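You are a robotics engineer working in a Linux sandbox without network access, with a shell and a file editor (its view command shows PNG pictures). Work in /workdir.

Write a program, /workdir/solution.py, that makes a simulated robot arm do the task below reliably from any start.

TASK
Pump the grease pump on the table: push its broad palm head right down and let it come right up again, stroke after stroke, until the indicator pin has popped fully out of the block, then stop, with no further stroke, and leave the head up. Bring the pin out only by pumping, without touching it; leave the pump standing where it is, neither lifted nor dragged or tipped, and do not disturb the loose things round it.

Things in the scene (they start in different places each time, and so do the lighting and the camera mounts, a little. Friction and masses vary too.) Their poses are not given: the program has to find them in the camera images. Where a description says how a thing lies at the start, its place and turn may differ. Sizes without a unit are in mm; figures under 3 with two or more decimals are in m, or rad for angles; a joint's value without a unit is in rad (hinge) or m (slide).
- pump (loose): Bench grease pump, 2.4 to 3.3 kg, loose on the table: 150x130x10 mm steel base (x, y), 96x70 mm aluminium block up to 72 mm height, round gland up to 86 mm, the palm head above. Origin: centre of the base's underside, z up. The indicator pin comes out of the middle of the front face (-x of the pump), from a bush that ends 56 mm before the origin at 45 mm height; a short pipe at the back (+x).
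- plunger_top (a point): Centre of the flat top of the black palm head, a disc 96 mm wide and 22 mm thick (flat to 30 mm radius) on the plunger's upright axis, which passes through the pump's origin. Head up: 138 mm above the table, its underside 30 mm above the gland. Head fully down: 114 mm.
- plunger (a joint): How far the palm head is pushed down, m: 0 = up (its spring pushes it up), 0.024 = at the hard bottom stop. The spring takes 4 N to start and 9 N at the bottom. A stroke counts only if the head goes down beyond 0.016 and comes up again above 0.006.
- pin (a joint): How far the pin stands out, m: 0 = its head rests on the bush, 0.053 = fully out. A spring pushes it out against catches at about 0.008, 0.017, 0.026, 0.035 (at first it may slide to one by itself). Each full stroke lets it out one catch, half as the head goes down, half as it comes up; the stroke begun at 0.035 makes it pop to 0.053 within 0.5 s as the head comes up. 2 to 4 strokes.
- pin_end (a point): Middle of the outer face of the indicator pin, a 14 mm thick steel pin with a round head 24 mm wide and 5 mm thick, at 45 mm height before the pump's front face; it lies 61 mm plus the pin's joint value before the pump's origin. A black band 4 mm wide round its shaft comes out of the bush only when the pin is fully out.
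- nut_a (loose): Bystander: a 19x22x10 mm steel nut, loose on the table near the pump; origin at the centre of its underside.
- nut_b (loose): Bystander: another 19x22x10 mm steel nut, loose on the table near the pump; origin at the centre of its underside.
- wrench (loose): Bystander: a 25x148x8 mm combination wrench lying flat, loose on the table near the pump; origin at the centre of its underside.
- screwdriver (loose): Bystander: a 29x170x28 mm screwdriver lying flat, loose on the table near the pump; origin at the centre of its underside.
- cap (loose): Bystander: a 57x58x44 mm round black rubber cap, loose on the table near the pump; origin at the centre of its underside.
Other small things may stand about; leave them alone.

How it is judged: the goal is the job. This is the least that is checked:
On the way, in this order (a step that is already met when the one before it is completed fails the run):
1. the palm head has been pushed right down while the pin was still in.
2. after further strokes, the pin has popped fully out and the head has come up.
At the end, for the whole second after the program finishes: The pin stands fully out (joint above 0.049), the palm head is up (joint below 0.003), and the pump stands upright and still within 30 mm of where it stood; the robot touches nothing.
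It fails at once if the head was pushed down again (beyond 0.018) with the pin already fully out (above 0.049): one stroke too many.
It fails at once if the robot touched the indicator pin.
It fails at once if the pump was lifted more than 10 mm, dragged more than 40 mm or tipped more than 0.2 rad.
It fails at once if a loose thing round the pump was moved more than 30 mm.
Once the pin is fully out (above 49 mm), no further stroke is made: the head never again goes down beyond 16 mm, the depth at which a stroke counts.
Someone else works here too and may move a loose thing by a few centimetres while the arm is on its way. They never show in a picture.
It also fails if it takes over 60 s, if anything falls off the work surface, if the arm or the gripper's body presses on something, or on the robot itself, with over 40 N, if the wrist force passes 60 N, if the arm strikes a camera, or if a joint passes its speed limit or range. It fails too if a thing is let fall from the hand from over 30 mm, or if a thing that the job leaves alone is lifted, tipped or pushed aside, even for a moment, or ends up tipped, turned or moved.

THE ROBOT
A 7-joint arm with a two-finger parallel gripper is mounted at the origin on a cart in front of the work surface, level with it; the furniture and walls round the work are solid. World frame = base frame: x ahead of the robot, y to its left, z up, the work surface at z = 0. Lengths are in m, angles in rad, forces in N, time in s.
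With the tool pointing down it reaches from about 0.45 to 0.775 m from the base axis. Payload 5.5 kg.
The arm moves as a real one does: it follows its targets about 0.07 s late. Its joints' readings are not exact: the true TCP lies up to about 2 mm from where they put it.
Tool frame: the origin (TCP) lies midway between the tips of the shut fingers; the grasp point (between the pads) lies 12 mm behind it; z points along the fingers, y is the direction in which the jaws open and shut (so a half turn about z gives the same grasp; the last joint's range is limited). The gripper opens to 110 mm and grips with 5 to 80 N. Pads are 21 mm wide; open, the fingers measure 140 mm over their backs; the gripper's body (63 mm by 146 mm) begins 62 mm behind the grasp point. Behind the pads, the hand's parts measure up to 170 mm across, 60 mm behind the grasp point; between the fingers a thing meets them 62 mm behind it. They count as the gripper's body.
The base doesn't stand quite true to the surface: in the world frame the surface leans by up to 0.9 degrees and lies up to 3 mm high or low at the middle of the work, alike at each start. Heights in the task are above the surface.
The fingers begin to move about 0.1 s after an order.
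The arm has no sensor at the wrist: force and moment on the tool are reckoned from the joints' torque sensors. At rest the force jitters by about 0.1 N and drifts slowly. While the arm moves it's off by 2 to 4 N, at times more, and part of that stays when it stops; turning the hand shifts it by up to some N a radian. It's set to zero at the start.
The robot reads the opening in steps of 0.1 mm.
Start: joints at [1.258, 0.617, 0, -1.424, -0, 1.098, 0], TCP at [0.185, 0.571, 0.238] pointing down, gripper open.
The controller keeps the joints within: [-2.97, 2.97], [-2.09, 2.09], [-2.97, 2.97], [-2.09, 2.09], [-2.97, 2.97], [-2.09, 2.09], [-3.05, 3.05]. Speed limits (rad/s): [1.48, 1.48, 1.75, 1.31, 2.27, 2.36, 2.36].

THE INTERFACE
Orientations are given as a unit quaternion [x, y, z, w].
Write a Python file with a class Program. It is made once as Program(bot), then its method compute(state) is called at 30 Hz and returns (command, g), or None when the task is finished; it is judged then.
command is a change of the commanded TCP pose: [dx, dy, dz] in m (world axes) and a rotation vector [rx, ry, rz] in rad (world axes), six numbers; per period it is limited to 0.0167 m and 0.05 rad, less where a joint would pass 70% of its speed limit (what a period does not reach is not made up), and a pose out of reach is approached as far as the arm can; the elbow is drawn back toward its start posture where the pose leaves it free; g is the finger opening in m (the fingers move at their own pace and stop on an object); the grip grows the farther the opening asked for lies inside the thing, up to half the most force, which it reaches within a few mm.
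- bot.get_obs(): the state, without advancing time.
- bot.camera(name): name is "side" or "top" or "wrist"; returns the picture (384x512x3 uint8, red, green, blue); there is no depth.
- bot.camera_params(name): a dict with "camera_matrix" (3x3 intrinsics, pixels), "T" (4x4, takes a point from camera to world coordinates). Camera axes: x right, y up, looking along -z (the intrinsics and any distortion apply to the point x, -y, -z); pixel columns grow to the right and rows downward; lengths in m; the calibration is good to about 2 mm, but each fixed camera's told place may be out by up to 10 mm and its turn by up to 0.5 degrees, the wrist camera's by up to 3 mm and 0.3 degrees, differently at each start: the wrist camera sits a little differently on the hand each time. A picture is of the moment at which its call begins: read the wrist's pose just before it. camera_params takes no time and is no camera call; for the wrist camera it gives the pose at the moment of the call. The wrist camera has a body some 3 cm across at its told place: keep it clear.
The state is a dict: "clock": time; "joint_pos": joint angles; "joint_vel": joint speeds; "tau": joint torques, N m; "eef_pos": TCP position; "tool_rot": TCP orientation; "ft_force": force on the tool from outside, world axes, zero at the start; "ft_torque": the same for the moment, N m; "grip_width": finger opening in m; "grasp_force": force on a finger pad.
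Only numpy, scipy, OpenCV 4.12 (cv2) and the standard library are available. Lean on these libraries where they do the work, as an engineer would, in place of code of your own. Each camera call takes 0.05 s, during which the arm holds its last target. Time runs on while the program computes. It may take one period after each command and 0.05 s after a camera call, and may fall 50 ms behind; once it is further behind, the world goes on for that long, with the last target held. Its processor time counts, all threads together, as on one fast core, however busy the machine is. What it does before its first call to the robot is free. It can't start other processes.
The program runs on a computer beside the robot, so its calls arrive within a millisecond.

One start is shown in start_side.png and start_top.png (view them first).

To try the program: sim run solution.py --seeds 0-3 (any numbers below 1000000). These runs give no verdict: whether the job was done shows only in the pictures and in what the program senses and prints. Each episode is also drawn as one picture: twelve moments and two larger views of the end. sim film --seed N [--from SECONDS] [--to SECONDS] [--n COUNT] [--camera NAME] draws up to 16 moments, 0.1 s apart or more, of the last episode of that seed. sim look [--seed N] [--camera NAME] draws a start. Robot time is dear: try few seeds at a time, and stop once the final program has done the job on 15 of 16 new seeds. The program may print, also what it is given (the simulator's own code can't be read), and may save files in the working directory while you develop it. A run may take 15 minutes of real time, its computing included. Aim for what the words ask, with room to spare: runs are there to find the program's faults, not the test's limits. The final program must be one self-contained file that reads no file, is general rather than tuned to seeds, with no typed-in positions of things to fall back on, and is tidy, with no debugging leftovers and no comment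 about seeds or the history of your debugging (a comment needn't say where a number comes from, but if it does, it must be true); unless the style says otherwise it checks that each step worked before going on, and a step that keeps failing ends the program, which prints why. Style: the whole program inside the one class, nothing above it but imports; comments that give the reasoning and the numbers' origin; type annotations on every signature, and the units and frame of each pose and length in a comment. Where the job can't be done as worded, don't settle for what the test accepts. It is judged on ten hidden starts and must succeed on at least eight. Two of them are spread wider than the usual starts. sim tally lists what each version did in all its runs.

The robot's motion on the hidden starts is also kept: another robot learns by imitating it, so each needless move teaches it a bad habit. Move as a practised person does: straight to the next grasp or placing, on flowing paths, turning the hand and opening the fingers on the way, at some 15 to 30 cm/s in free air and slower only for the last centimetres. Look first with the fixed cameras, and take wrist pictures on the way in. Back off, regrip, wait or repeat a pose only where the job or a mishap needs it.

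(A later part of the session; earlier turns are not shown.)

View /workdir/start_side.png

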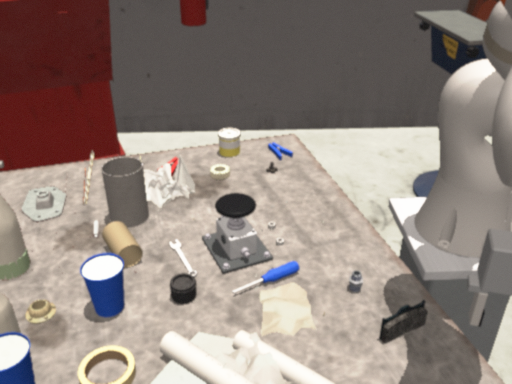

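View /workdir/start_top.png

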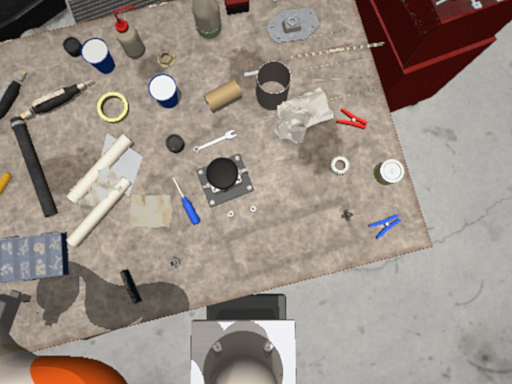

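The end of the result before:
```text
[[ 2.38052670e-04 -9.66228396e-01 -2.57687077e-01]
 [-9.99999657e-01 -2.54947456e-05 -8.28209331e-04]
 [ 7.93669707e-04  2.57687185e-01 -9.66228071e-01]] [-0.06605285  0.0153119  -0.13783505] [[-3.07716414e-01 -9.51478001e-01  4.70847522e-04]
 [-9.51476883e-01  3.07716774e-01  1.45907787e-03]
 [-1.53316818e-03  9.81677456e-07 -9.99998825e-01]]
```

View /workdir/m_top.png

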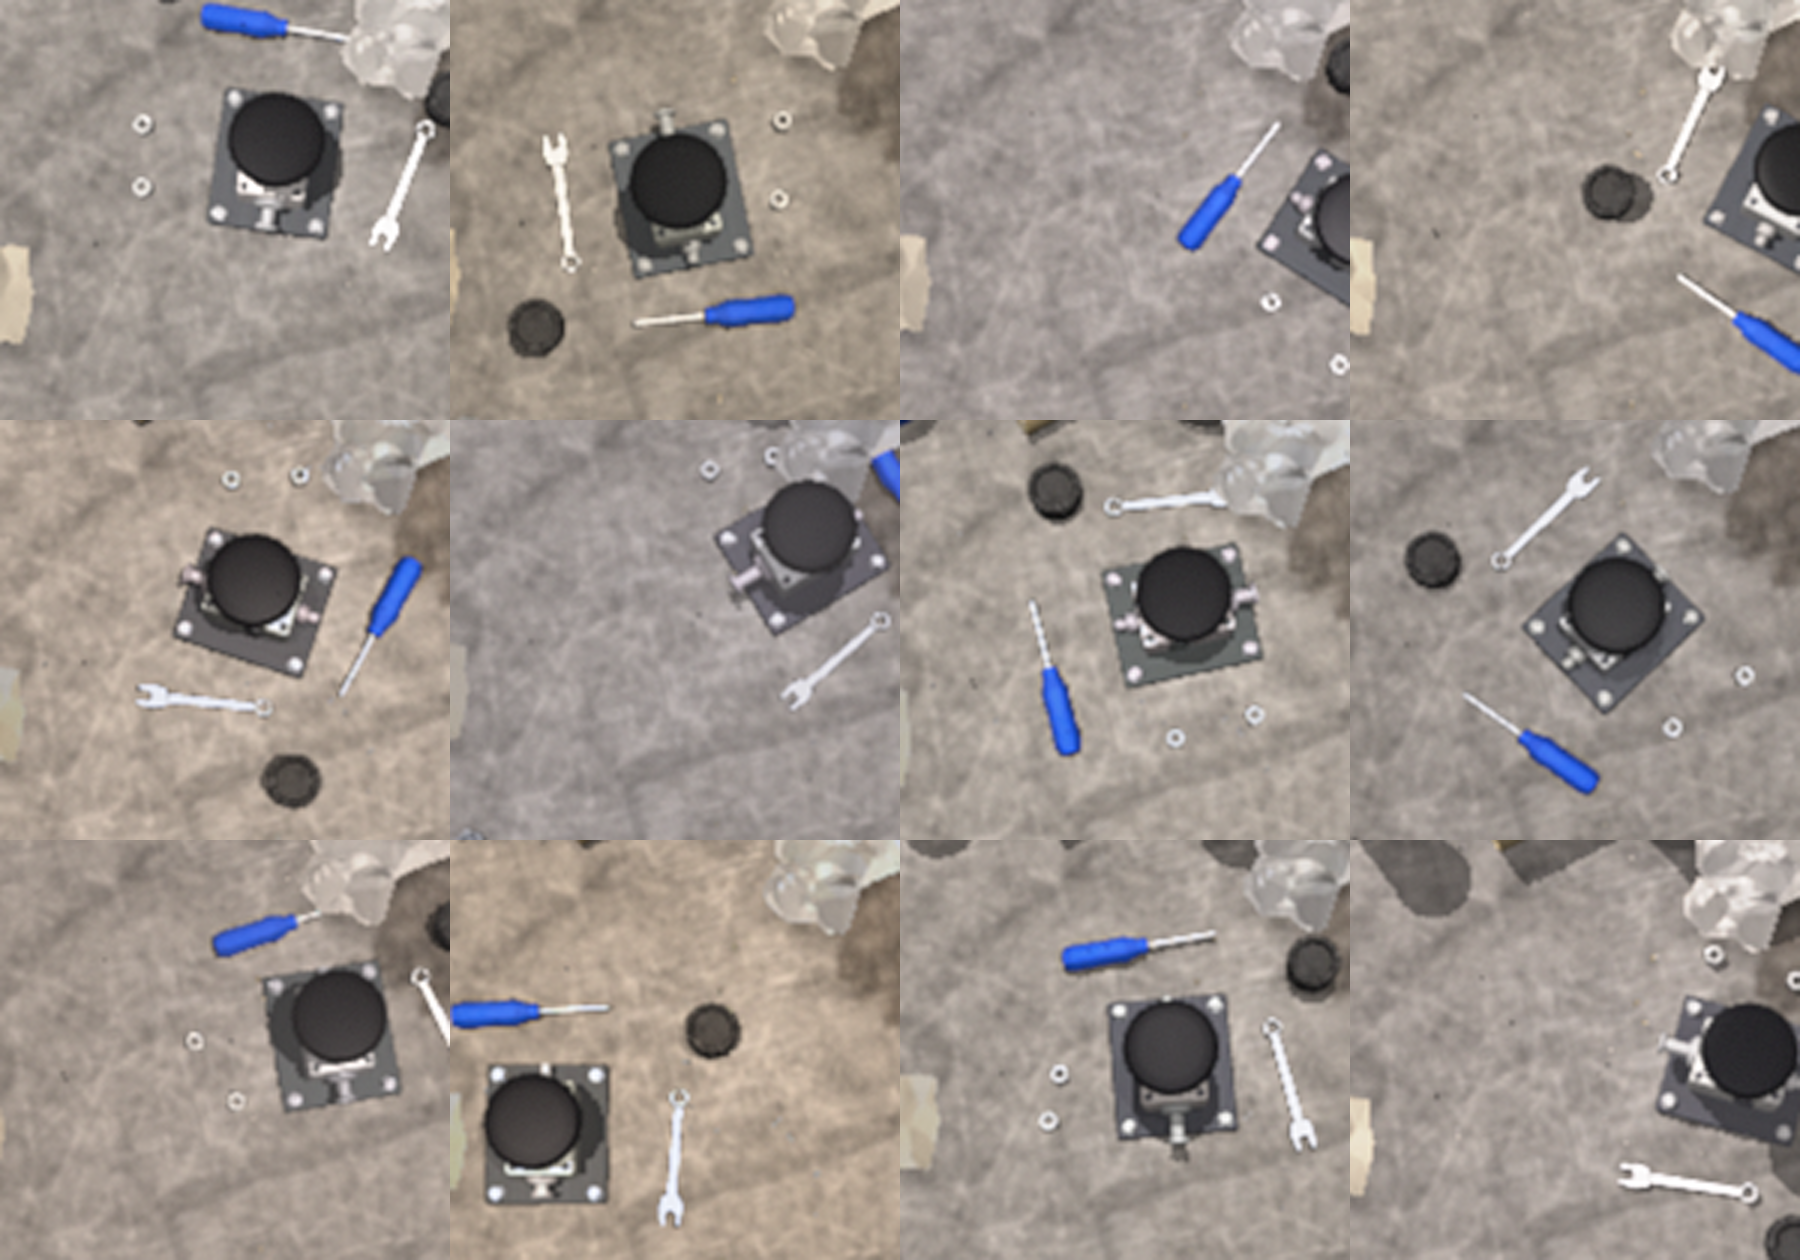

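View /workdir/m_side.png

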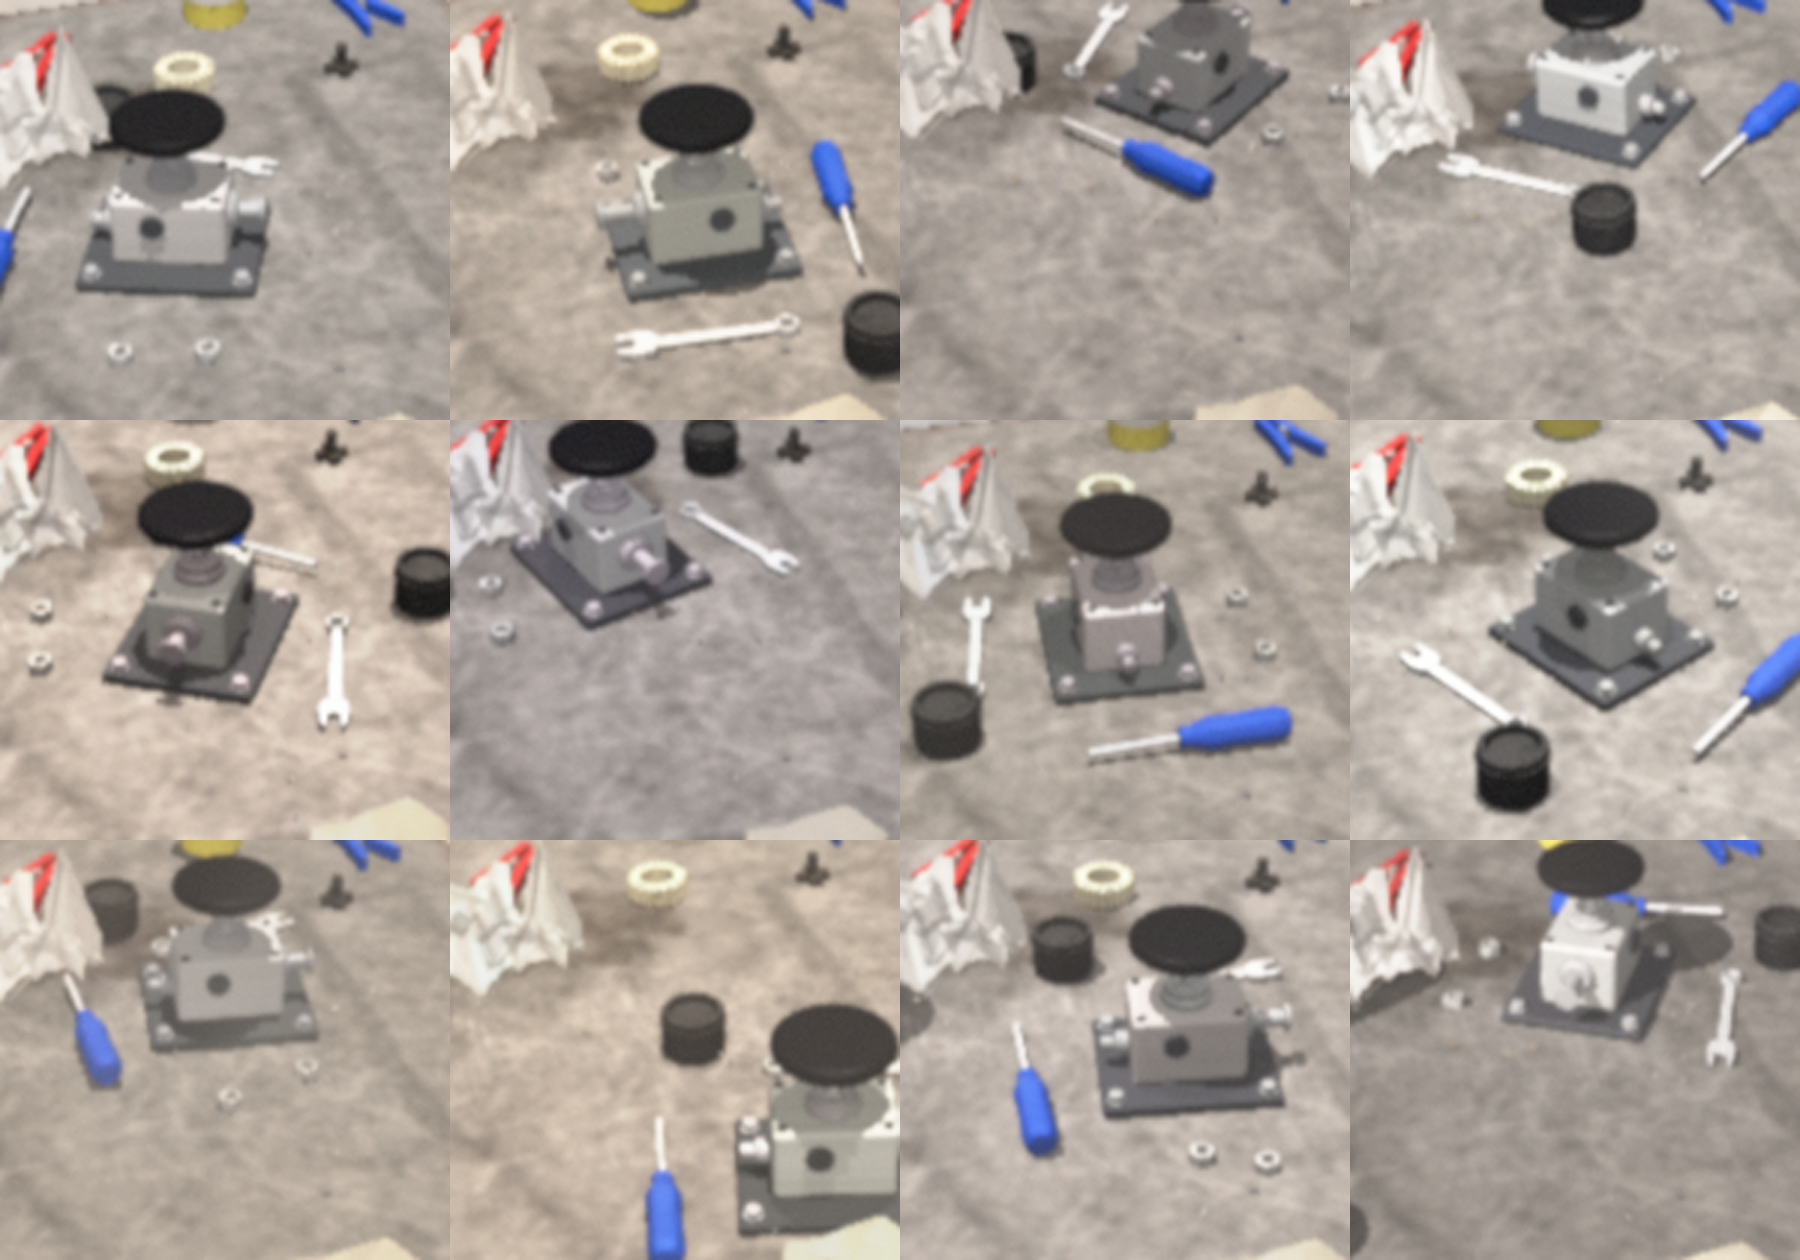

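```bash
cd /workdir; cat > v2.py <<'E'
import pickle,cv2,numpy as np
def Pm(p):
    return p['camera_matrix']@np.diag([1,-1,-1.])@np.linalg.inv(p['T'])[:3]
def rect(im,P,o,res,size,z,yaw=0):
    c,s=np.cos(yaw)*res,np.sin(yaw)*res
    A=np.array([[c,-s,o[0]],[s,c,o[1]],[0,0,z],[0,0,1]])
    return cv2.warpPerspective(im,P@A,size,flags=cv2.INTER_LINEAR|cv2.WARP_INVERSE_MAP,borderMode=cv2.BORDER_REPLICATE)
def disc(im,P):
    res=.003;o=(.3,-.5)
    g=np.log(rect(im,P,o,res,(200,334),.128).max(2).astype(np.float32)+15)
    r=np.hypot(*np.mgrid[-22:23,-22:23])*res
    i=(r<.043).astype(np.float32);i/=i.sum()
    out=((r>.053)&(r<.062)).astype(np.float32);out/=out.sum()
    m=cv2.filter2D(g,-1,i);sd=np.sqrt(np.maximum(cv2.filter2D(g*g,-1,i)-m*m,0))
    return cv2.filter2D(g,-1,out)-m-2*sd
if __name__=='__main__':
  t=[]
  for i in range(12):
    d=pickle.load(open(f'd/s{i}.pkl','rb'))
    a=disc(d['top'][0],Pm(d['top'][1]));b=disc(d['side'][0],Pm(d['side'][1]))
    s=a+cv2.dilate(b,np.ones((15,15)))
    v,u=np.unravel_index(s.argmax(),s.shape)
    xy=np.array([.3+u*.003,-.5+v*.003])
    s2=s.copy();cv2.circle(s2,(u,v),20,-9,-1)
    w=b[v-10:v+11,u-10:u+11];vv,uu=np.unravel_index(w.argmax(),w.shape)
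    print(i,xy,np.hypot(*xy).round(3),a[v,u],s.max(),s2.max(),(uu-10)*3,(vv-10)*3)
    t.append(rect(d['top'][0],Pm(d['top'][1]),xy-.125,.000625,(400,400),.012)[::-1,:,::-1])
  cv2.imwrite(f'm.png',np.vstack([np.hstack(t[i:i+4]) for i in (0,4,8)]))
E
python3 v2.py
```

View /workdir/m.png

```text
0 [ 0.642 -0.035] 0.643 0.60481966 1.563623 0.13677928 -9 15
1 [ 0.564 -0.005] 0.564 0.6829163 1.7492244 0.36270553 0 -15
2 [ 0.537 -0.236] 0.587 0.103572965 0.9088043 0.26649642 -3 -6
3 [ 0.594 -0.221] 0.634 0.47680756 1.4174577 0.12959638 0 24
4 [ 0.609 -0.026] 0.61 0.32557687 1.2385398 0.2027221 0 -6
5 [ 0.654 -0.14 ] 0.669 0.40383774 1.4056959 0.22079505 -3 6
6 [ 0.606 -0.065] 0.609 0.60726225 1.3557808 0.36015645 9 6
7 [ 0.573 -0.065] 0.577 0.3679604 1.0967062 0.29752243 -3 3
8 [ 0.585 -0.128] 0.599 0.478088 1.0428646 0.1492025 0 9
9 [0.501 0.13 ] 0.518 0.28707764 1.0376487 0.27793682 -12 -24
10 [ 0.57  -0.026] 0.571 0.3578369 1.1842899 0.27280676 -9 21
11 [ 0.567 -0.167] 0.591 0.69436765 1.3252394 0.17963347 24 -6
```

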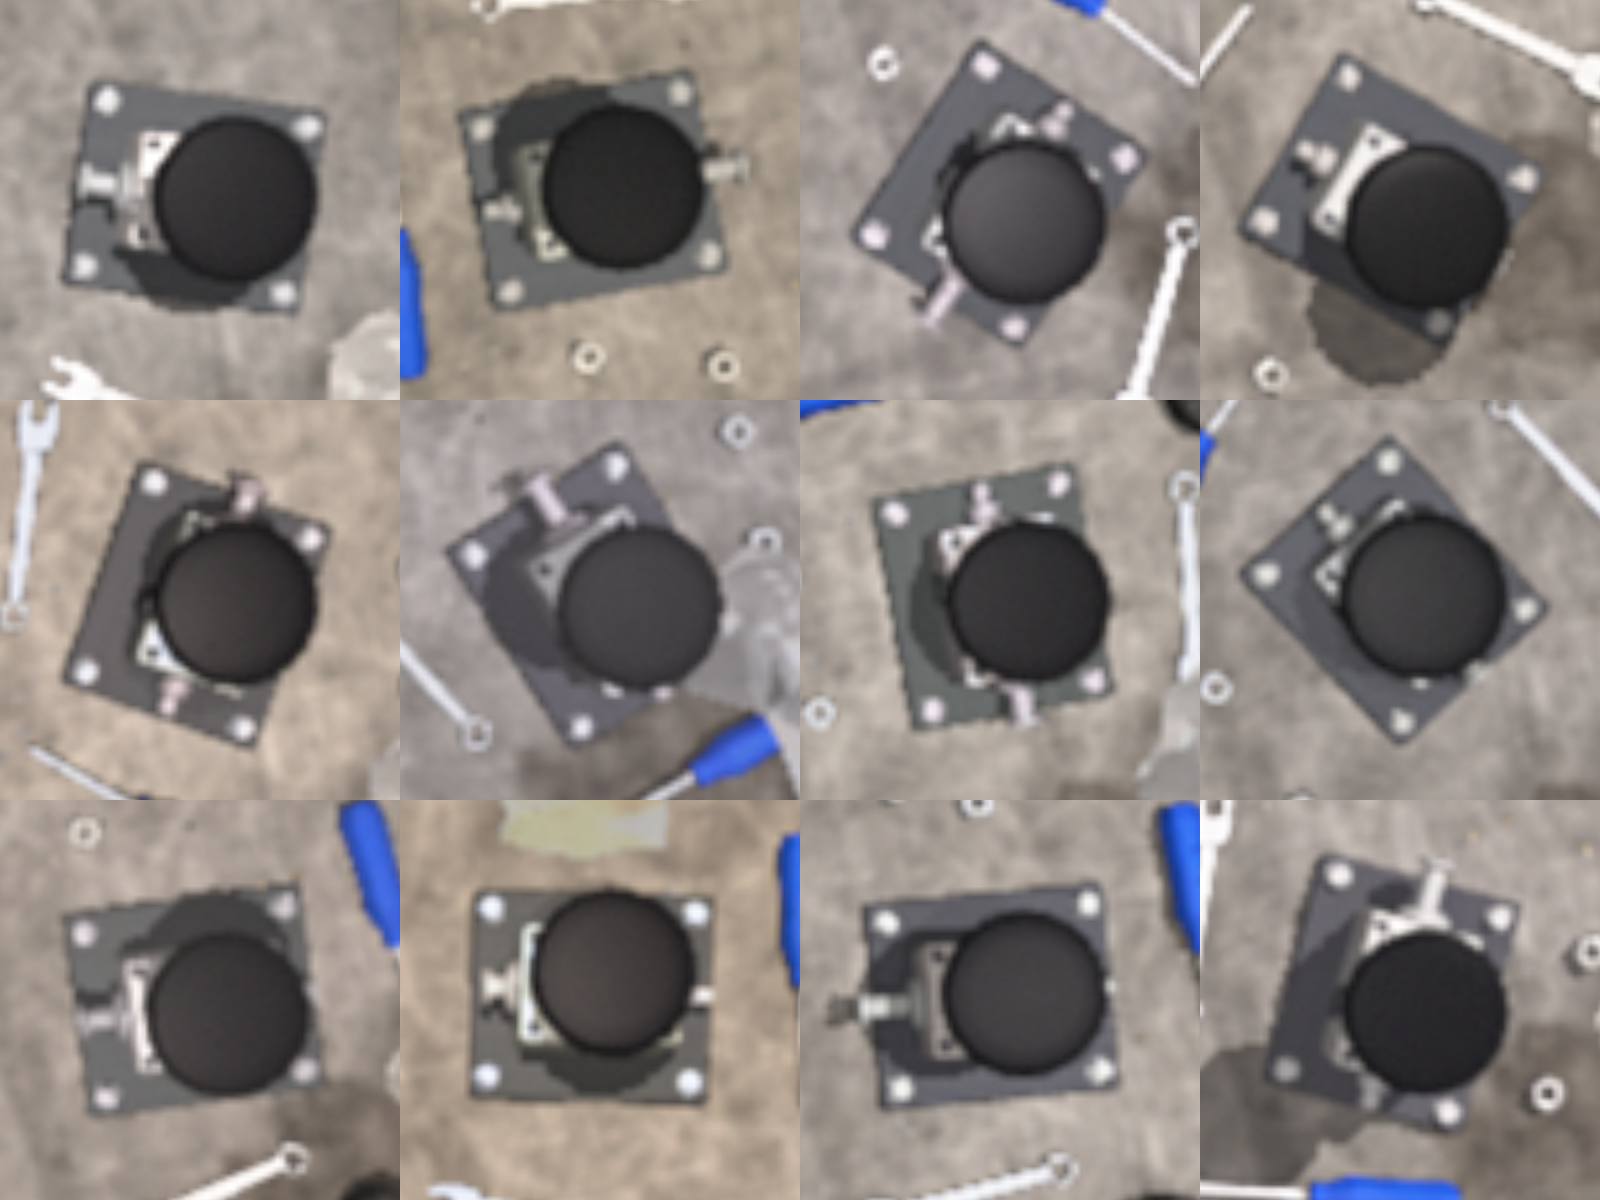

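```bash
cd /workdir; cat > col.py <<'E'
import numpy as np, cv2, pickle, os
from scipy.spatial.transform import Rotation as R
def Pm(p):
    return p['camera_matrix']@np.diag([1,-1,-1.])@np.linalg.inv(p['T'])[:3]
def rect(im,P,o,res,size,z,yaw=0):
    c,s=np.cos(yaw)*res,np.sin(yaw)*res
    A=np.array([[c,-s,o[0]],[s,c,o[1]],[0,0,z],[0,0,1]])
    return cv2.warpPerspective(im,P@A,size,flags=cv2.INTER_LINEAR|cv2.WARP_INVERSE_MAP,borderMode=cv2.BORDER_REPLICATE)
def disc(im,P):
    res=.003;o=(.3,-.5)
    g=np.log(rect(im,P,o,res,(200,334),.128).max(2).astype(np.float32)+15)
    r=np.hypot(*np.mgrid[-22:23,-22:23])*res
    i=(r<.043).astype(np.float32);i/=i.sum()
    out=((r>.053)&(r<.062)).astype(np.float32);out/=out.sum()
    m=cv2.filter2D(g,-1,i);sd=np.sqrt(np.maximum(cv2.filter2D(g*g,-1,i)-m*m,0))
    return cv2.filter2D(g,-1,out)-m-2*sd
def bolts(im,P,xy):
    g=np.log(rect(im,P,xy-.12,.002,(121,121),.014).mean(2).astype(np.float32)+15)
    b=np.clip(cv2.GaussianBlur(g,(0,0),1.5)-cv2.GaussianBlur(g,(0,0),4),0,.2)
    best=(-1,)
    for y in np.radians(np.arange(0,180,2)):
        c,s=np.cos(y),np.sin(y);t=0
        for a,e in((63,53),(-63,53),(63,-53),(-63,-53)):
            u,v=int(round(60+(c*a-s*e)/2)),int(round(60+(s*a+c*e)/2))
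            t=t+b[v-4:v+5,u-4:u+5]
        if t.max()>best[0]:
            v,u=np.unravel_index(t.argmax(),t.shape);best=(t.max(),y,xy+.002*np.array([u-4,v-4]))
    return best
class Program:
    def __init__(s,bot):
        s.bot=bot;s.g=s.run();s.log=[];s.pics=[]
    def compute(s,st):
        s.st=st
        r=next(s.g,None)
        s.log.append((st,s.cmd.copy()))
        if r is None:
            n=len([f for f in os.listdir('/workdir/d') if f.startswith('c')])
            pickle.dump((s.log,s.pics,s.xy,s.yaw),open(f'/workdir/d/c{n}.pkl','wb'))
        return r
    def pic(s,tag,c='wrist'):
        p=s.bot.camera_params(c);st=s.bot.get_obs();im=s.bot.camera(c);s.pics.append((tag,c,im,p,st));return im,Pm(p)
    def go(s,p,rot=None):
        d=p-s.cmd;d*=min(1,.0165/(np.linalg.norm(d)+1e-9));s.cmd=s.cmd+d
        w=np.zeros(3)
        if rot is not None:
            w=(rot*s.rot.inv()).as_rotvec();w*=min(1,.049/(np.linalg.norm(w)+1e-9));s.rot=R.from_rotvec(w)*s.rot
        return np.r_[d,w],0.
    def run(s):
        s.cmd=s.st['eef_pos'].copy();s.rot=R.from_quat(s.st['tool_rot']);p0=s.cmd.copy();r0=s.rot
        top=s.pic('s','top');side=s.pic('s','side')
        sc=disc(*top)+cv2.dilate(disc(*side),np.ones((15,15)))
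        v,u=np.unravel_index(sc.argmax(),sc.shape);xy=np.array([.3+u*.003,-.5+v*.003])
        q,yaw,xy=bolts(*top,xy);s.xy,s.yaw=xy,yaw;print(q,np.degrees(yaw),xy,s.bot.get_obs()['clock'])
        th0=np.arctan2(p0[1],p0[0]);th=np.arctan2(xy[1],xy[0])
        cam=th+(yaw+np.pi/2-th+np.pi/2)%np.pi-np.pi/2
        N=105
        for k in range(1,N+1):
            u=k/N;f=u*u*(3-2*u);a=th0+f*(th-th0);r=np.hypot(*p0[:2])*(1-f)+f*np.hypot(*xy)
            w=np.clip((u-.6)/.4,0,1);z=p0[2]+(.16-p0[2])*w*w*(3-2*w)
            if k in(70,80,90,100):s.pic('a')
            yield s.go(np.array([r*np.cos(a),r*np.sin(a),z]),R.from_rotvec([0,0,f*(cam-th0)])*r0)
        for k in range(6):yield s.go(s.cmd)
        s.pic('h')
        for n in range(4):
            f0=s.st['ft_force'][2]
            while s.st['ft_force'][2]-f0<15 and s.cmd[2]>.10:
                yield s.go(s.cmd-[0,0,.001])
            for k in range(6):yield s.go(s.cmd)
            s.pic('b')
            zt=s.st['eef_pos'][2]+.03
            while s.cmd[2]<zt: yield s.go(s.cmd+[0,0,.002])
            for k in range(3):
                s.pic('t');
                for j in range(5):yield s.go(s.cmd)
            s.pic('t','side')
E
sim run col.py --seeds 0-1
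```

```text
seed 0: stopped at 5.70 s: the force at the wrist passed 60 N (5.7 s)
  peaks (forces smoothed over 0.04 s; joint_speed as a share of its limit): {'wrist_N': 60.71, 'joint_speed': 0.37}
  printed:
    0.8 170.0 [ 0.638 -0.033] 0.1
seed 1: stopped at 5.65 s: the force at the wrist passed 60 N (5.65 s)
  peaks (forces smoothed over 0.04 s; joint_speed as a share of its limit): {'wrist_N': 60.28, 'joint_speed': 0.27}
  printed:
    0.8 10.0 [ 0.56  -0.001] 0.1
seed 0 drawn, picture: /workdir/pics/film_14_0.png
seed 1 drawn, picture: /workdir/pics/film_14_1.png
2 run
```

View /workdir/pics/film_14_0.png

```bash
cd /workdir; python3 - <<'E'
s=open('col.py').read()
s=s.replace("""-f0<15 and s.cmd[2]>.10:
                yield s.go(s.cmd-[0,0,.001])
            for k in range(6):yield s.go(s.cmd)""","""-f0<13 and s.cmd[2]>.10:
                if n==0: print(round(s.st['clock'],2),(s.cmd*1e3).round(1)[2],(s.st['eef_pos']*1e3).round(1),s.st['ft_force'].round(1))
                yield s.go(s.cmd-[0,0,.001 if s.cmd[2]>.124 else .0002])
            for k in range(6):
                print(round(s.st['clock'],2),(s.cmd*1e3).round(1)[2],(s.st['eef_pos']*1e3).round(1),s.st['ft_force'].round(1))
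                yield s.go(s.cmd)""")
open('col.py','w').write(s)
E
sim run col.py --seeds 0
```

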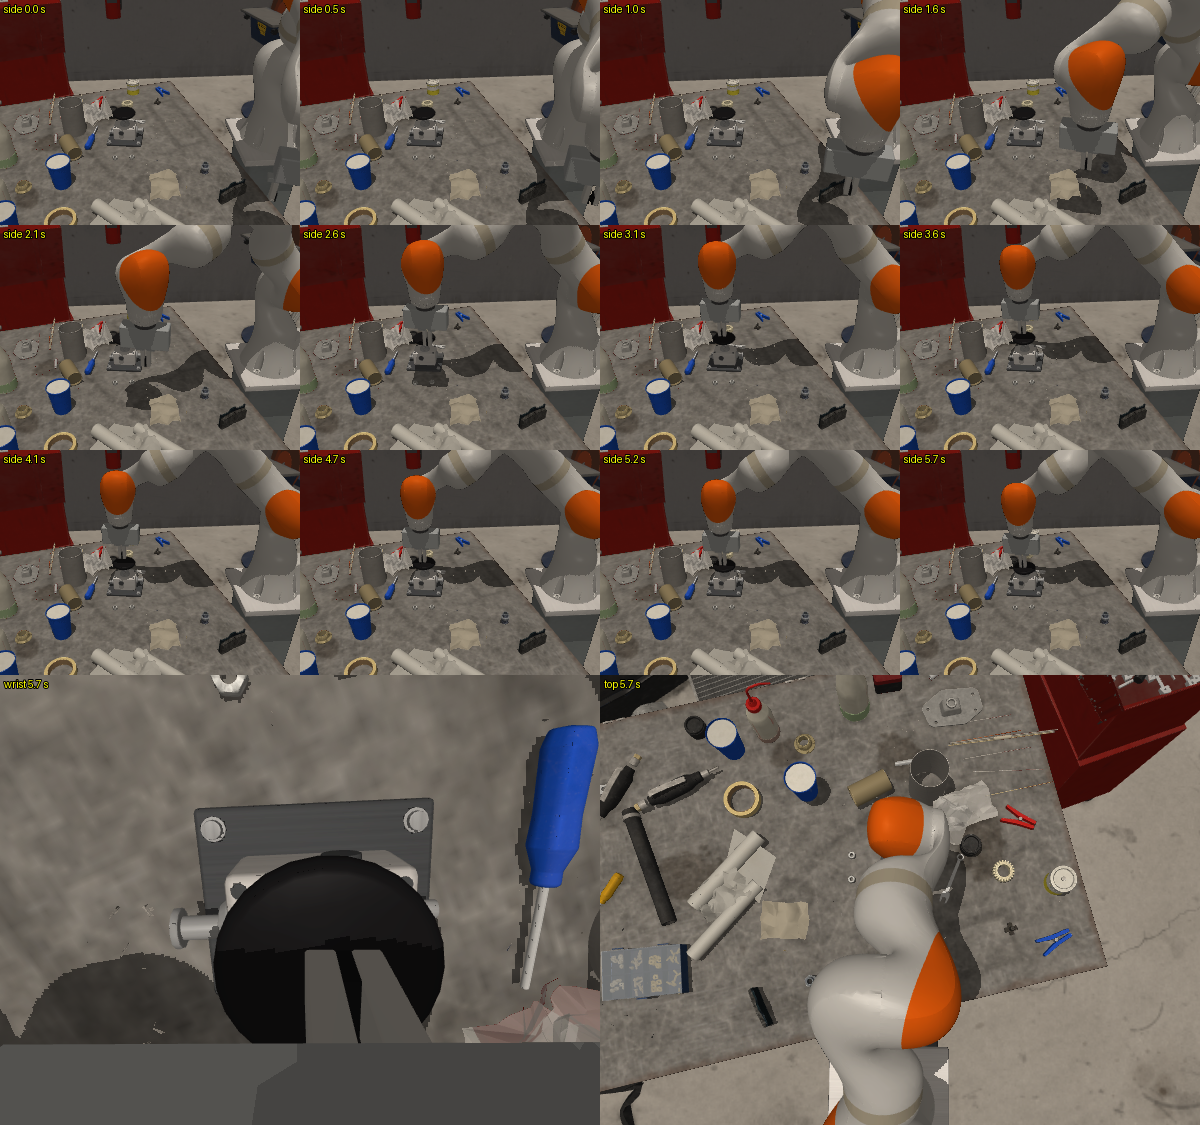

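```text
seed 0: ran (20.78 s)
  peaks (forces smoothed over 0.04 s; joint_speed as a share of its limit): {'wrist_N': 23.15, 'joint_speed': 0.37}
  printed:
    0.8 170.0 [ 0.638 -0.033] 0.1
    4.0 160.0 [638.  -33.1 160. ] [-2.   1.2  0.2]
    4.08 159.0 [638.  -33.  159.9] [-1.8  1.3  1.1]
    4.12 158.0 [638.1 -33.  159.5] [-0.9  0.5  1. ]
    4.15 157.0 [638.1 -33.  158.8] [-1.2  2.1  0.8]
    4.18 156.0 [638.1 -33.  157.8] [-1.6  1.5 -0.3]
    4.22 155.0 [638.  -33.  156.8] [-0.1  1.3  0.2]
    4.25 154.0 [638.  -33.  155.8] [0.2 0.2 0.8]
    4.28 153.0 [638.  -33.  154.8] [-1.1  0.7 -0.5]
    4.32 152.0 [638.  -33.  153.8] [-1.8  1.1 -1.1]
    4.35 151.0 [638.  -33.  152.8] [-2.2 -0.3 -1.7]
    4.38 150.0 [638.  -33.  151.8] [-2.5  0.1 -0.6]
    4.42 149.0 [638.  -33.  150.8] [-1.7  1.2 -0.5]
    4.45 148.0 [638.  -33.  149.8] [-0.8  0.  -0.2]
    4.48 147.0 [638.  -33.  148.8] [-1.4  1.1  1.5]
    4.52 146.0 [638.  -33.  147.8] [-1.6 -0.1  1.2]
    4.55 145.0 [638.  -33.  146.8] [-1.4  0.6  0.6]
    4.58 144.0 [638.  -33.  145.8] [-1.3  0.4  0.5]
    4.62 143.0 [638.  -33.  144.8] [-2.9  0.7  0.5]
    4.65 142.0 [638.  -33.  143.8] [-2.  -0.  -0.2]
    4.68 141.0 [638.  -33.  142.8] [-1.7  0.5  0.2]
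    4.72 140.0 [638.  -33.  141.8] [-1.1  0.6  1.3]
    4.75 139.0 [638.  -33.  140.8] [-1.2 -0.2 -0.4]
    4.78 138.0 [638.  -33.  139.8] [-1.9  0.1  0.6]
    4.82 137.0 [638.  -33.  138.9] [-2.5  0.5  5.1]
    4.85 136.0 [638.  -33.  137.9] [-2.7  0.3  5.4]
    4.88 135.0 [638. -33. 137.] [-2.9  1.2  5.6]
    4.92 134.0 [638. -33. 136.] [-2.3  1.5  5.8]
    4.95 133.0 [638.  -32.9 135. ] [-3.1  1.5  5.1]
    4.98 132.0 [638. -33. 134.] [-3.4  0.4  6.2]
    5.02 131.0 [638.  -32.9 133. ] [-3.7  1.7  6.1]
    5.05 130.0 [638.  -32.9 132. ] [-2.6  1.5  7.2]
    5.08 129.0 [638.1 -32.9 131. ] [-3.3  1.8  7.3]
    5.12 128.0 [638.  -32.9 130. ] [-3.9  1.5  7.1]
    5.15 127.0 [638.  -32.9 129. ] [-4.5  1.4  7.7]
    5.18 126.0 [638.1 -32.9 128. ] [-5.1  1.   8.5]
    5.22 125.0 [638.  -32.9 127. ] [-3.6  1.8  9. ]
    5.25 124.0 [638.  -32.9 126. ] [-3.5  1.3  6.2]
    5.28 123.8 [638.1 -32.8 125.1] [-2.4  2.1  5.2]
    5.32 123.6 [638.  -32.8 124.4] [-1.8  3.   5.3]
    5.35 123.4 [638.  -32.8 124. ] [-3.   3.3  6.9]
    5.38 123.2 [638.  -32.8 123.8] [-3.1  3.6  7.6]
    5.42 123.0 [638.1 -32.8 123.6] [-3.5  2.8  7.5]
    5.45 122.8 [638.1 -32.8 123.4] [-3.3  2.3  7.8]
    5.48 122.6 [638.  -32.8 123.2] [-3.2  2.6  7.4]
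    5.52 122.4 [638.  -32.8 123. ] [-3.2  2.1  7.5]
    5.55 122.2 [638.1 -32.8 122.8] [-3.1  2.7  7.6]
    5.58 122.0 [638.1 -32.8 122.6] [-3.5  2.4  7.3]
    5.62 121.8 [638.1 -32.8 122.4] [-4.   2.7  7.6]
    5.65 121.6 [638.1 -32.8 122.2] [-4.   2.6  7.6]
    5.68 121.4 [638.1 -32.8 122. ] [-3.6  1.9  7.4]
    5.72 121.2 [638.1 -32.8 121.8] [-2.7  2.   7.5]
    5.75 121.0 [638.1 -32.8 121.6] [-2.9  2.5  8.3]
    5.78 120.8 [638.1 -32.8 121.4] [-3.3  2.8  7.9]
    5.82 120.6 [638.1 -32.8 121.2] [-3.7  3.4  7.6]
    5.85 120.4 [638.1 -32.8 121. ] [-3.2  3.7  7.5]
    5.88 120.2 [638.1 -32.8 120.8] [-2.8  3.1  7.9]
    5.92 120.0 [638.1 -32.8 120.6] [-3.   2.2  8. ]
    5.95 119.8 [638.1 -32.8 120.4] [-2.8  2.5  7.7]
    5.98 119.6 [638.1 -32.8 120.2] [-3.3  3.1  8.6]
    6.02 119.4 [638.1 -32.8 120. ] [-3.4  3.5  7.9]
    6.05 119.2 [638.  -32.8 119.8] [-3.7  3.5  8. ]
    6.08 119.0 [638.1 -32.8 119.6] [-3.5  4.2  7.2]
    6.12 118.8 [638.1 -32.8 119.4] [-3.5  4.   7.2]
    6.15 118.6 [638.1 -32.8 119.2] [-3.1  4.   7.8]
    6.18 118.4 [638.1 -32.8 119. ] [-3.   3.8  7.9]
    6.22 118.2 [638.1 -32.8 118.8] [-2.6  2.9  8. ]
    6.25 118.0 [638.  -32.8 118.6] [-3.1  3.2  7.7]
    6.28 117.8 [638.1 -32.8 118.4] [-3.1  3.4  7.5]
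    6.32 117.6 [638.1 -32.8 118.2] [-3.3  3.9  8.3]
    6.35 117.4 [638.1 -32.8 118.1] [-2.9  4.   8.4]
    6.38 117.2 [638.1 -32.8 117.8] [-2.8  3.6  8.9]
    6.42 117.0 [638.1 -32.8 117.6] [-3.5  3.3  8.9]
    6.45 116.8 [638.1 -32.8 117.4] [-3.4  3.7  9.1]
    6.48 116.6 [638.1 -32.8 117.2] [-3.5  3.7  9.4]
    6.52 116.4 [638.1 -32.8 117. ] [-3.7  3.5  9.2]
    6.55 116.2 [638.1 -32.7 116.8] [-4.   3.4  9.1]
    6.58 116.0 [638.1 -32.8 116.6] [-3.9  4.   9.2]
    6.62 115.8 [638.1 -32.8 116.4] [-4.1  4.   9.4]
    6.65 115.6 [638.1 -32.7 116.2] [-3.8  3.9  9.4]
    6.68 115.4 [638.1 -32.8 116. ] [-4.   4.6  9.2]
    6.72 115.2 [638.1 -32.7 115.8] [-3.8  4.7  8.9]
    6.75 115.0 [638.1 -32.8 115.6] [-4.6  4.8 12.5]
    6.78 114.8 [638.1 -32.7 115.5] [-6.9  4.5 18.5]
    6.82 114.8 [638.1 -32.7 115.5] [-8.2  4.7 21.8]
    6.85 114.8 [638.1 -32.7 115.5] [-8.6  4.8 22.3]
    6.88 114.8 [638.2 -32.7 115.5] [-8.7  4.9 22.1]
    6.92 114.8 [638.1 -32.7 115.5] [-8.8  4.8 22. ]
    6.95 114.8 [638.1 -32.8 115.5] [-8.8  4.9 22. ]
    10.5 115.0 [638.1 -32.8 115.6] [-4.4  4.3 13.2]
    10.53 115.0 [638.1 -32.8 115.6] [-6.3  4.1 18.1]
    10.57 115.0 [638.1 -32.8 115.6] [-6.8  4.1 18.7]
    10.6 115.0 [638.1 -32.8 115.6] [-6.7  4.1 18.7]
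    10.63 115.0 [638.1 -32.8 115.6] [-6.8  4.1 18.4]
    10.67 115.0 [638.1 -32.8 115.6] [-6.7  4.1 18.3]
    14.25 115.0 [638.1 -32.7 115.6] [-5.   4.2 14.2]
    14.28 115.0 [638.1 -32.7 115.6] [-6.9  4.  18.7]
    14.32 115.0 [638.1 -32.7 115.6] [-7.4  4.1 19.3]
    14.35 115.0 [638.1 -32.8 115.5] [-7.4  4.  19. ]
    14.38 115.0 [638.1 -32.8 115.6] [-7.5  4.  18.8]
    14.42 115.0 [638.1 -32.7 115.6] [-7.4  4.  18.8]
    18.0 115.0 [638.1 -32.7 115.6] [-4.3  3.9 15.1]
    18.03 115.0 [638.1 -32.8 115.6] [-5.3  3.8 19.1]
    18.07 115.0 [638.1 -32.7 115.6] [-5.8  4.  19.6]
    18.1 115.0 [638.1 -32.7 115.6] [-5.8  3.9 19.4]
    18.13 115.0 [638.1 -32.7 115.6] [-5.8  4.  19.2]
    18.17 115.0 [638.1 -32.7 115.6] [-5.8  4.  19.1]
seed 0 drawn, picture: /workdir/pics/film_15_0.png
1 run
```

```bash
cd /workdir; cat > v3.py <<'E'
import pickle,cv2,numpy as np,sys
log,pics,xy,yaw=pickle.load(open(sys.argv[1],'rb'))
w=[p for p in pics if p[1]=='wrist']
t=[]
for p in w[:9]+[w[i] for i in(9,10,13,14,17,18,20)]:
    im=p[2][:,:,::-1].copy();cv2.putText(im,f"{p[0]} {p[4]['clock']:.2f} z{p[4]['eef_pos'][2]:.3f}",(5,370),0,.6,(0,255,255));t.append(im)
cv2.imwrite(f'm.png',np.vstack([np.hstack(t[i:i+4]) for i in (0,4,8,12)]))
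for st,c in log[60:112:2]: print(round(st['clock'],2),(c*1e3).round(1),(st['eef_pos']*1e3).round(1),st['ft_force'].round(1),st['joint_pos'].round(2),st['grip_width'])
for st,c in log[195:225]: print(round(st['clock'],2),(c*1e3).round(1),(st['eef_pos']*1e3).round(1),st['ft_force'].round(1))
E
python3 v3.py d/c0.pkl
```

View /workdir/m.png

```text
2.1 [563.2 269.  237.5] [547.2 297.  237.5] [-1.6  1.  -1. ] [ 0.52  0.67 -0.04 -1.34  0.03  1.13 -0.86] 0.000438
2.17 [573.5 248.8 237.5] [558.7 277.1 237.5] [-1.3  1.9 -0.7] [ 0.49  0.67 -0.04 -1.34  0.03  1.14 -0.9 ] 0.000438
2.23 [583.  228.6 237. ] [569.5 257.  237.5] [-1.7  2.1 -0.6] [ 0.45  0.67 -0.04 -1.33  0.03  1.14 -0.94] 0.000438
2.3 [591.6 208.5 235.5] [579.3 236.9 237.2] [-1.3  2.3 -0.3] [ 0.41  0.67 -0.04 -1.33  0.03  1.14 -0.98] 0.000438
2.37 [599.4 188.4 233.2] [588.3 216.7 236.2] [-1.2  0.4 -0.9] [ 0.38  0.68 -0.04 -1.33  0.03  1.14 -1.02] 0.000438
2.48 [606.3 168.7 230.2] [599.2 188.7 233.3] [-2.2  3.1 -1.4] [ 0.33  0.68 -0.05 -1.32  0.03  1.13 -1.07] 0.000438
2.55 [612.3 149.3 226.4] [603.8 176.2 231.3] [-1.3  4.4  0.3] [ 0.31  0.69 -0.05 -1.32  0.03  1.13 -1.1 ] 0.000438
2.62 [617.6 130.3 222.1] [609.9 157.4 228. ] [-1.   2.3  0.2] [ 0.28  0.69 -0.05 -1.32  0.03  1.13 -1.13] 0.000438
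2.68 [622.1 111.9 217.4] [615.5 138.1 223.9] [-1.4 -0.2 -1.1] [ 0.25  0.7  -0.05 -1.32  0.03  1.12 -1.17] 0.000438
2.75 [625.8  94.2 212.3] [620.3 119.4 219.4] [-0.9  0.6  0.2] [ 0.22  0.71 -0.05 -1.32  0.04  1.11 -1.2 ] 0.000438
2.87 [629.   77.3 207. ] [625.6  94.4 212.5] [-2.3  2.7  0.5] [ 0.18  0.72 -0.05 -1.32  0.04  1.1  -1.25] 0.000438
2.93 [631.5  61.3 201.5] [627.9  83.8 209. ] [-0.3  5.2  1.1] [ 0.16  0.72 -0.05 -1.32  0.04  1.1  -1.27] 0.000438
3.0 [633.5  46.2 196. ] [630.6  68.  203.8] [-0.5  0.5 -0.8] [ 0.13  0.73 -0.05 -1.32  0.04  1.09 -1.3 ] 0.000438
3.07 [635.   32.2 190.5] [632.7  52.3 198.3] [-0.5  0.2 -0.3] [ 0.11  0.74 -0.05 -1.33  0.04  1.08 -1.32] 0.000438
3.13 [636.1  19.3 185.2] [634.4  37.8 192.7] [-1.  -0.5 -0.1] [ 0.09  0.75 -0.04 -1.33  0.04  1.07 -1.35] 0.000438
3.25 [636.9   7.6 180.1] [635.9  19.4 185.3] [-1.5  2.4  1.1] [ 0.06  0.76 -0.04 -1.33  0.04  1.06 -1.38] 0.000438
3.32 [637.4  -2.7 175.4] [636.7  12.  182. ] [-1.7  3.3  1.4] [ 0.04  0.76 -0.04 -1.33  0.04  1.05 -1.39] 0.000438
3.38 [637.8 -11.7 171.1] [637.3   1.5 177.3] [-0.4  1.4  0.2] [ 0.03  0.77 -0.04 -1.33  0.04  1.04 -1.41] 0.000438
3.45 [637.9 -19.2 167.4] [637.6  -8.1 172.8] [-1.8  1.   1. ] [ 0.01  0.77 -0.04 -1.33  0.04  1.04 -1.43] 0.000438
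3.52 [638.  -25.1 164.3] [637.8 -16.2 168.8] [-1.6  0.7 -1. ] [-0.    0.78 -0.04 -1.33  0.03  1.03 -1.44] 0.000438
3.63 [638.  -29.4 162. ] [637.9 -25.1 164.4] [-1.   0.3 -0.8] [-0.02  0.79 -0.04 -1.33  0.03  1.02 -1.46] 0.000438
3.7 [638.  -32.1 160.5] [638.  -27.9 162.8] [-1.1  1.7 -0.6] [-0.02  0.79 -0.04 -1.33  0.03  1.02 -1.46] 0.000438
3.77 [638. -33. 160.] [638.  -31.1 161.1] [-1.3 -0.4 -0.3] [-0.03  0.79 -0.04 -1.33  0.03  1.02 -1.47] 0.000438
3.83 [638. -33. 160.] [638.  -32.7 160.2] [-1.2 -0.1 -0.2] [-0.03  0.79 -0.04 -1.33  0.03  1.01 -1.47] 0.000438
3.9 [638. -33. 160.] [638.  -33.1 160. ] [-1.6  0.5  0. ] [-0.03  0.79 -0.03 -1.33  0.03  1.01 -1.47] 0.000438
3.97 [638. -33. 160.] [638. -33. 160.] [-1.9  0.9  0.1] [-0.03  0.79 -0.03 -1.33  0.03  1.01 -1.47] 0.000438
6.85 [638.  -33.  114.8] [638.1 -32.7 115.5] [-8.6  4.8 22.3]
6.88 [638.  -33.  114.8] [638.2 -32.7 115.5] [-8.7  4.9 22.1]
6.92 [638.  -33.  114.8] [638.1 -32.7 115.5] [-8.8  4.8 22. ]
6.95 [638.  -33.  114.8] [638.1 -32.8 115.5] [-8.8  4.9 22. ]
6.98 [638.  -33.  116.8] [638.1 -32.8 115.5] [-8.8  4.8 21.9]
7.07 [638.  -33.  118.8] [638.1 -32.7 115.6] [-7.4  4.7 14.8]
7.1 [638.  -33.  120.8] [638.  -32.8 116.2] [-3.3  4.4  3.6]
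7.13 [638.  -33.  122.8] [638.  -32.8 117.5] [-2.1  3.6  3.8]
7.17 [638.  -33.  124.8] [638.  -32.8 119.3] [-1.6  3.3  3.4]
7.2 [638.  -33.  126.8] [638.  -32.8 121.3] [-1.7  4.   1.9]
7.23 [638.  -33.  128.8] [638.  -32.8 123.3] [-1.6  2.9  1.1]
7.27 [638.  -33.  130.8] [638.  -32.9 125.2] [-2.   3.1  2.3]
7.3 [638.  -33.  132.8] [638.  -32.9 127.3] [-2.1 -0.2  0.4]
7.33 [638.  -33.  134.8] [638.  -32.9 129.2] [-2.9  1.1  0.1]
7.37 [638.  -33.  136.8] [638.  -32.9 131.2] [-2.2  1.7  1.8]
7.4 [638.  -33.  138.8] [638.  -32.9 133.3] [-2.2  0.4  2.4]
7.43 [638.  -33.  140.8] [638.  -33.  135.3] [-1.2 -0.5 -0.6]
7.47 [638.  -33.  142.8] [638.  -33.  137.2] [-0.4  0.6 -1.3]
7.5 [638.  -33.  144.8] [638.  -33.  139.2] [-0.8  1.6 -0.3]
7.53 [638.  -33.  146.8] [638.  -33.  141.2] [-0.3  1.1 -1.5]
7.57 [638.  -33.  146.8] [638.  -33.  143.2] [-1.1  0.8 -1.5]
7.65 [638.  -33.  146.8] [638.1 -33.1 146.6] [-0.5  0.7 -0.6]
7.68 [638.  -33.  146.8] [638.1 -33.  146.8] [-0.8  1.2 -1.4]
7.72 [638.  -33.  146.8] [638.1 -33.  146.9] [-0.5  1.2 -2. ]
7.75 [638.  -33.  146.8] [638.1 -33.  146.9] [-0.5  1.3 -2.2]
7.78 [638.  -33.  146.8] [638.  -33.  146.8] [-0.4  1.7 -2.3]
7.87 [638.  -33.  146.8] [638.  -33.  146.8] [-0.2  1.3 -2. ]
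7.9 [638.  -33.  146.8] [638.  -33.  146.8] [-0.2  1.4 -1.9]
7.93 [638.  -33.  146.8] [638.  -33.  146.8] [-0.1  1.4 -2.1]
7.97 [638.  -33.  146.8] [638.  -33.  146.8] [-0.2  1.3 -2.1]
```

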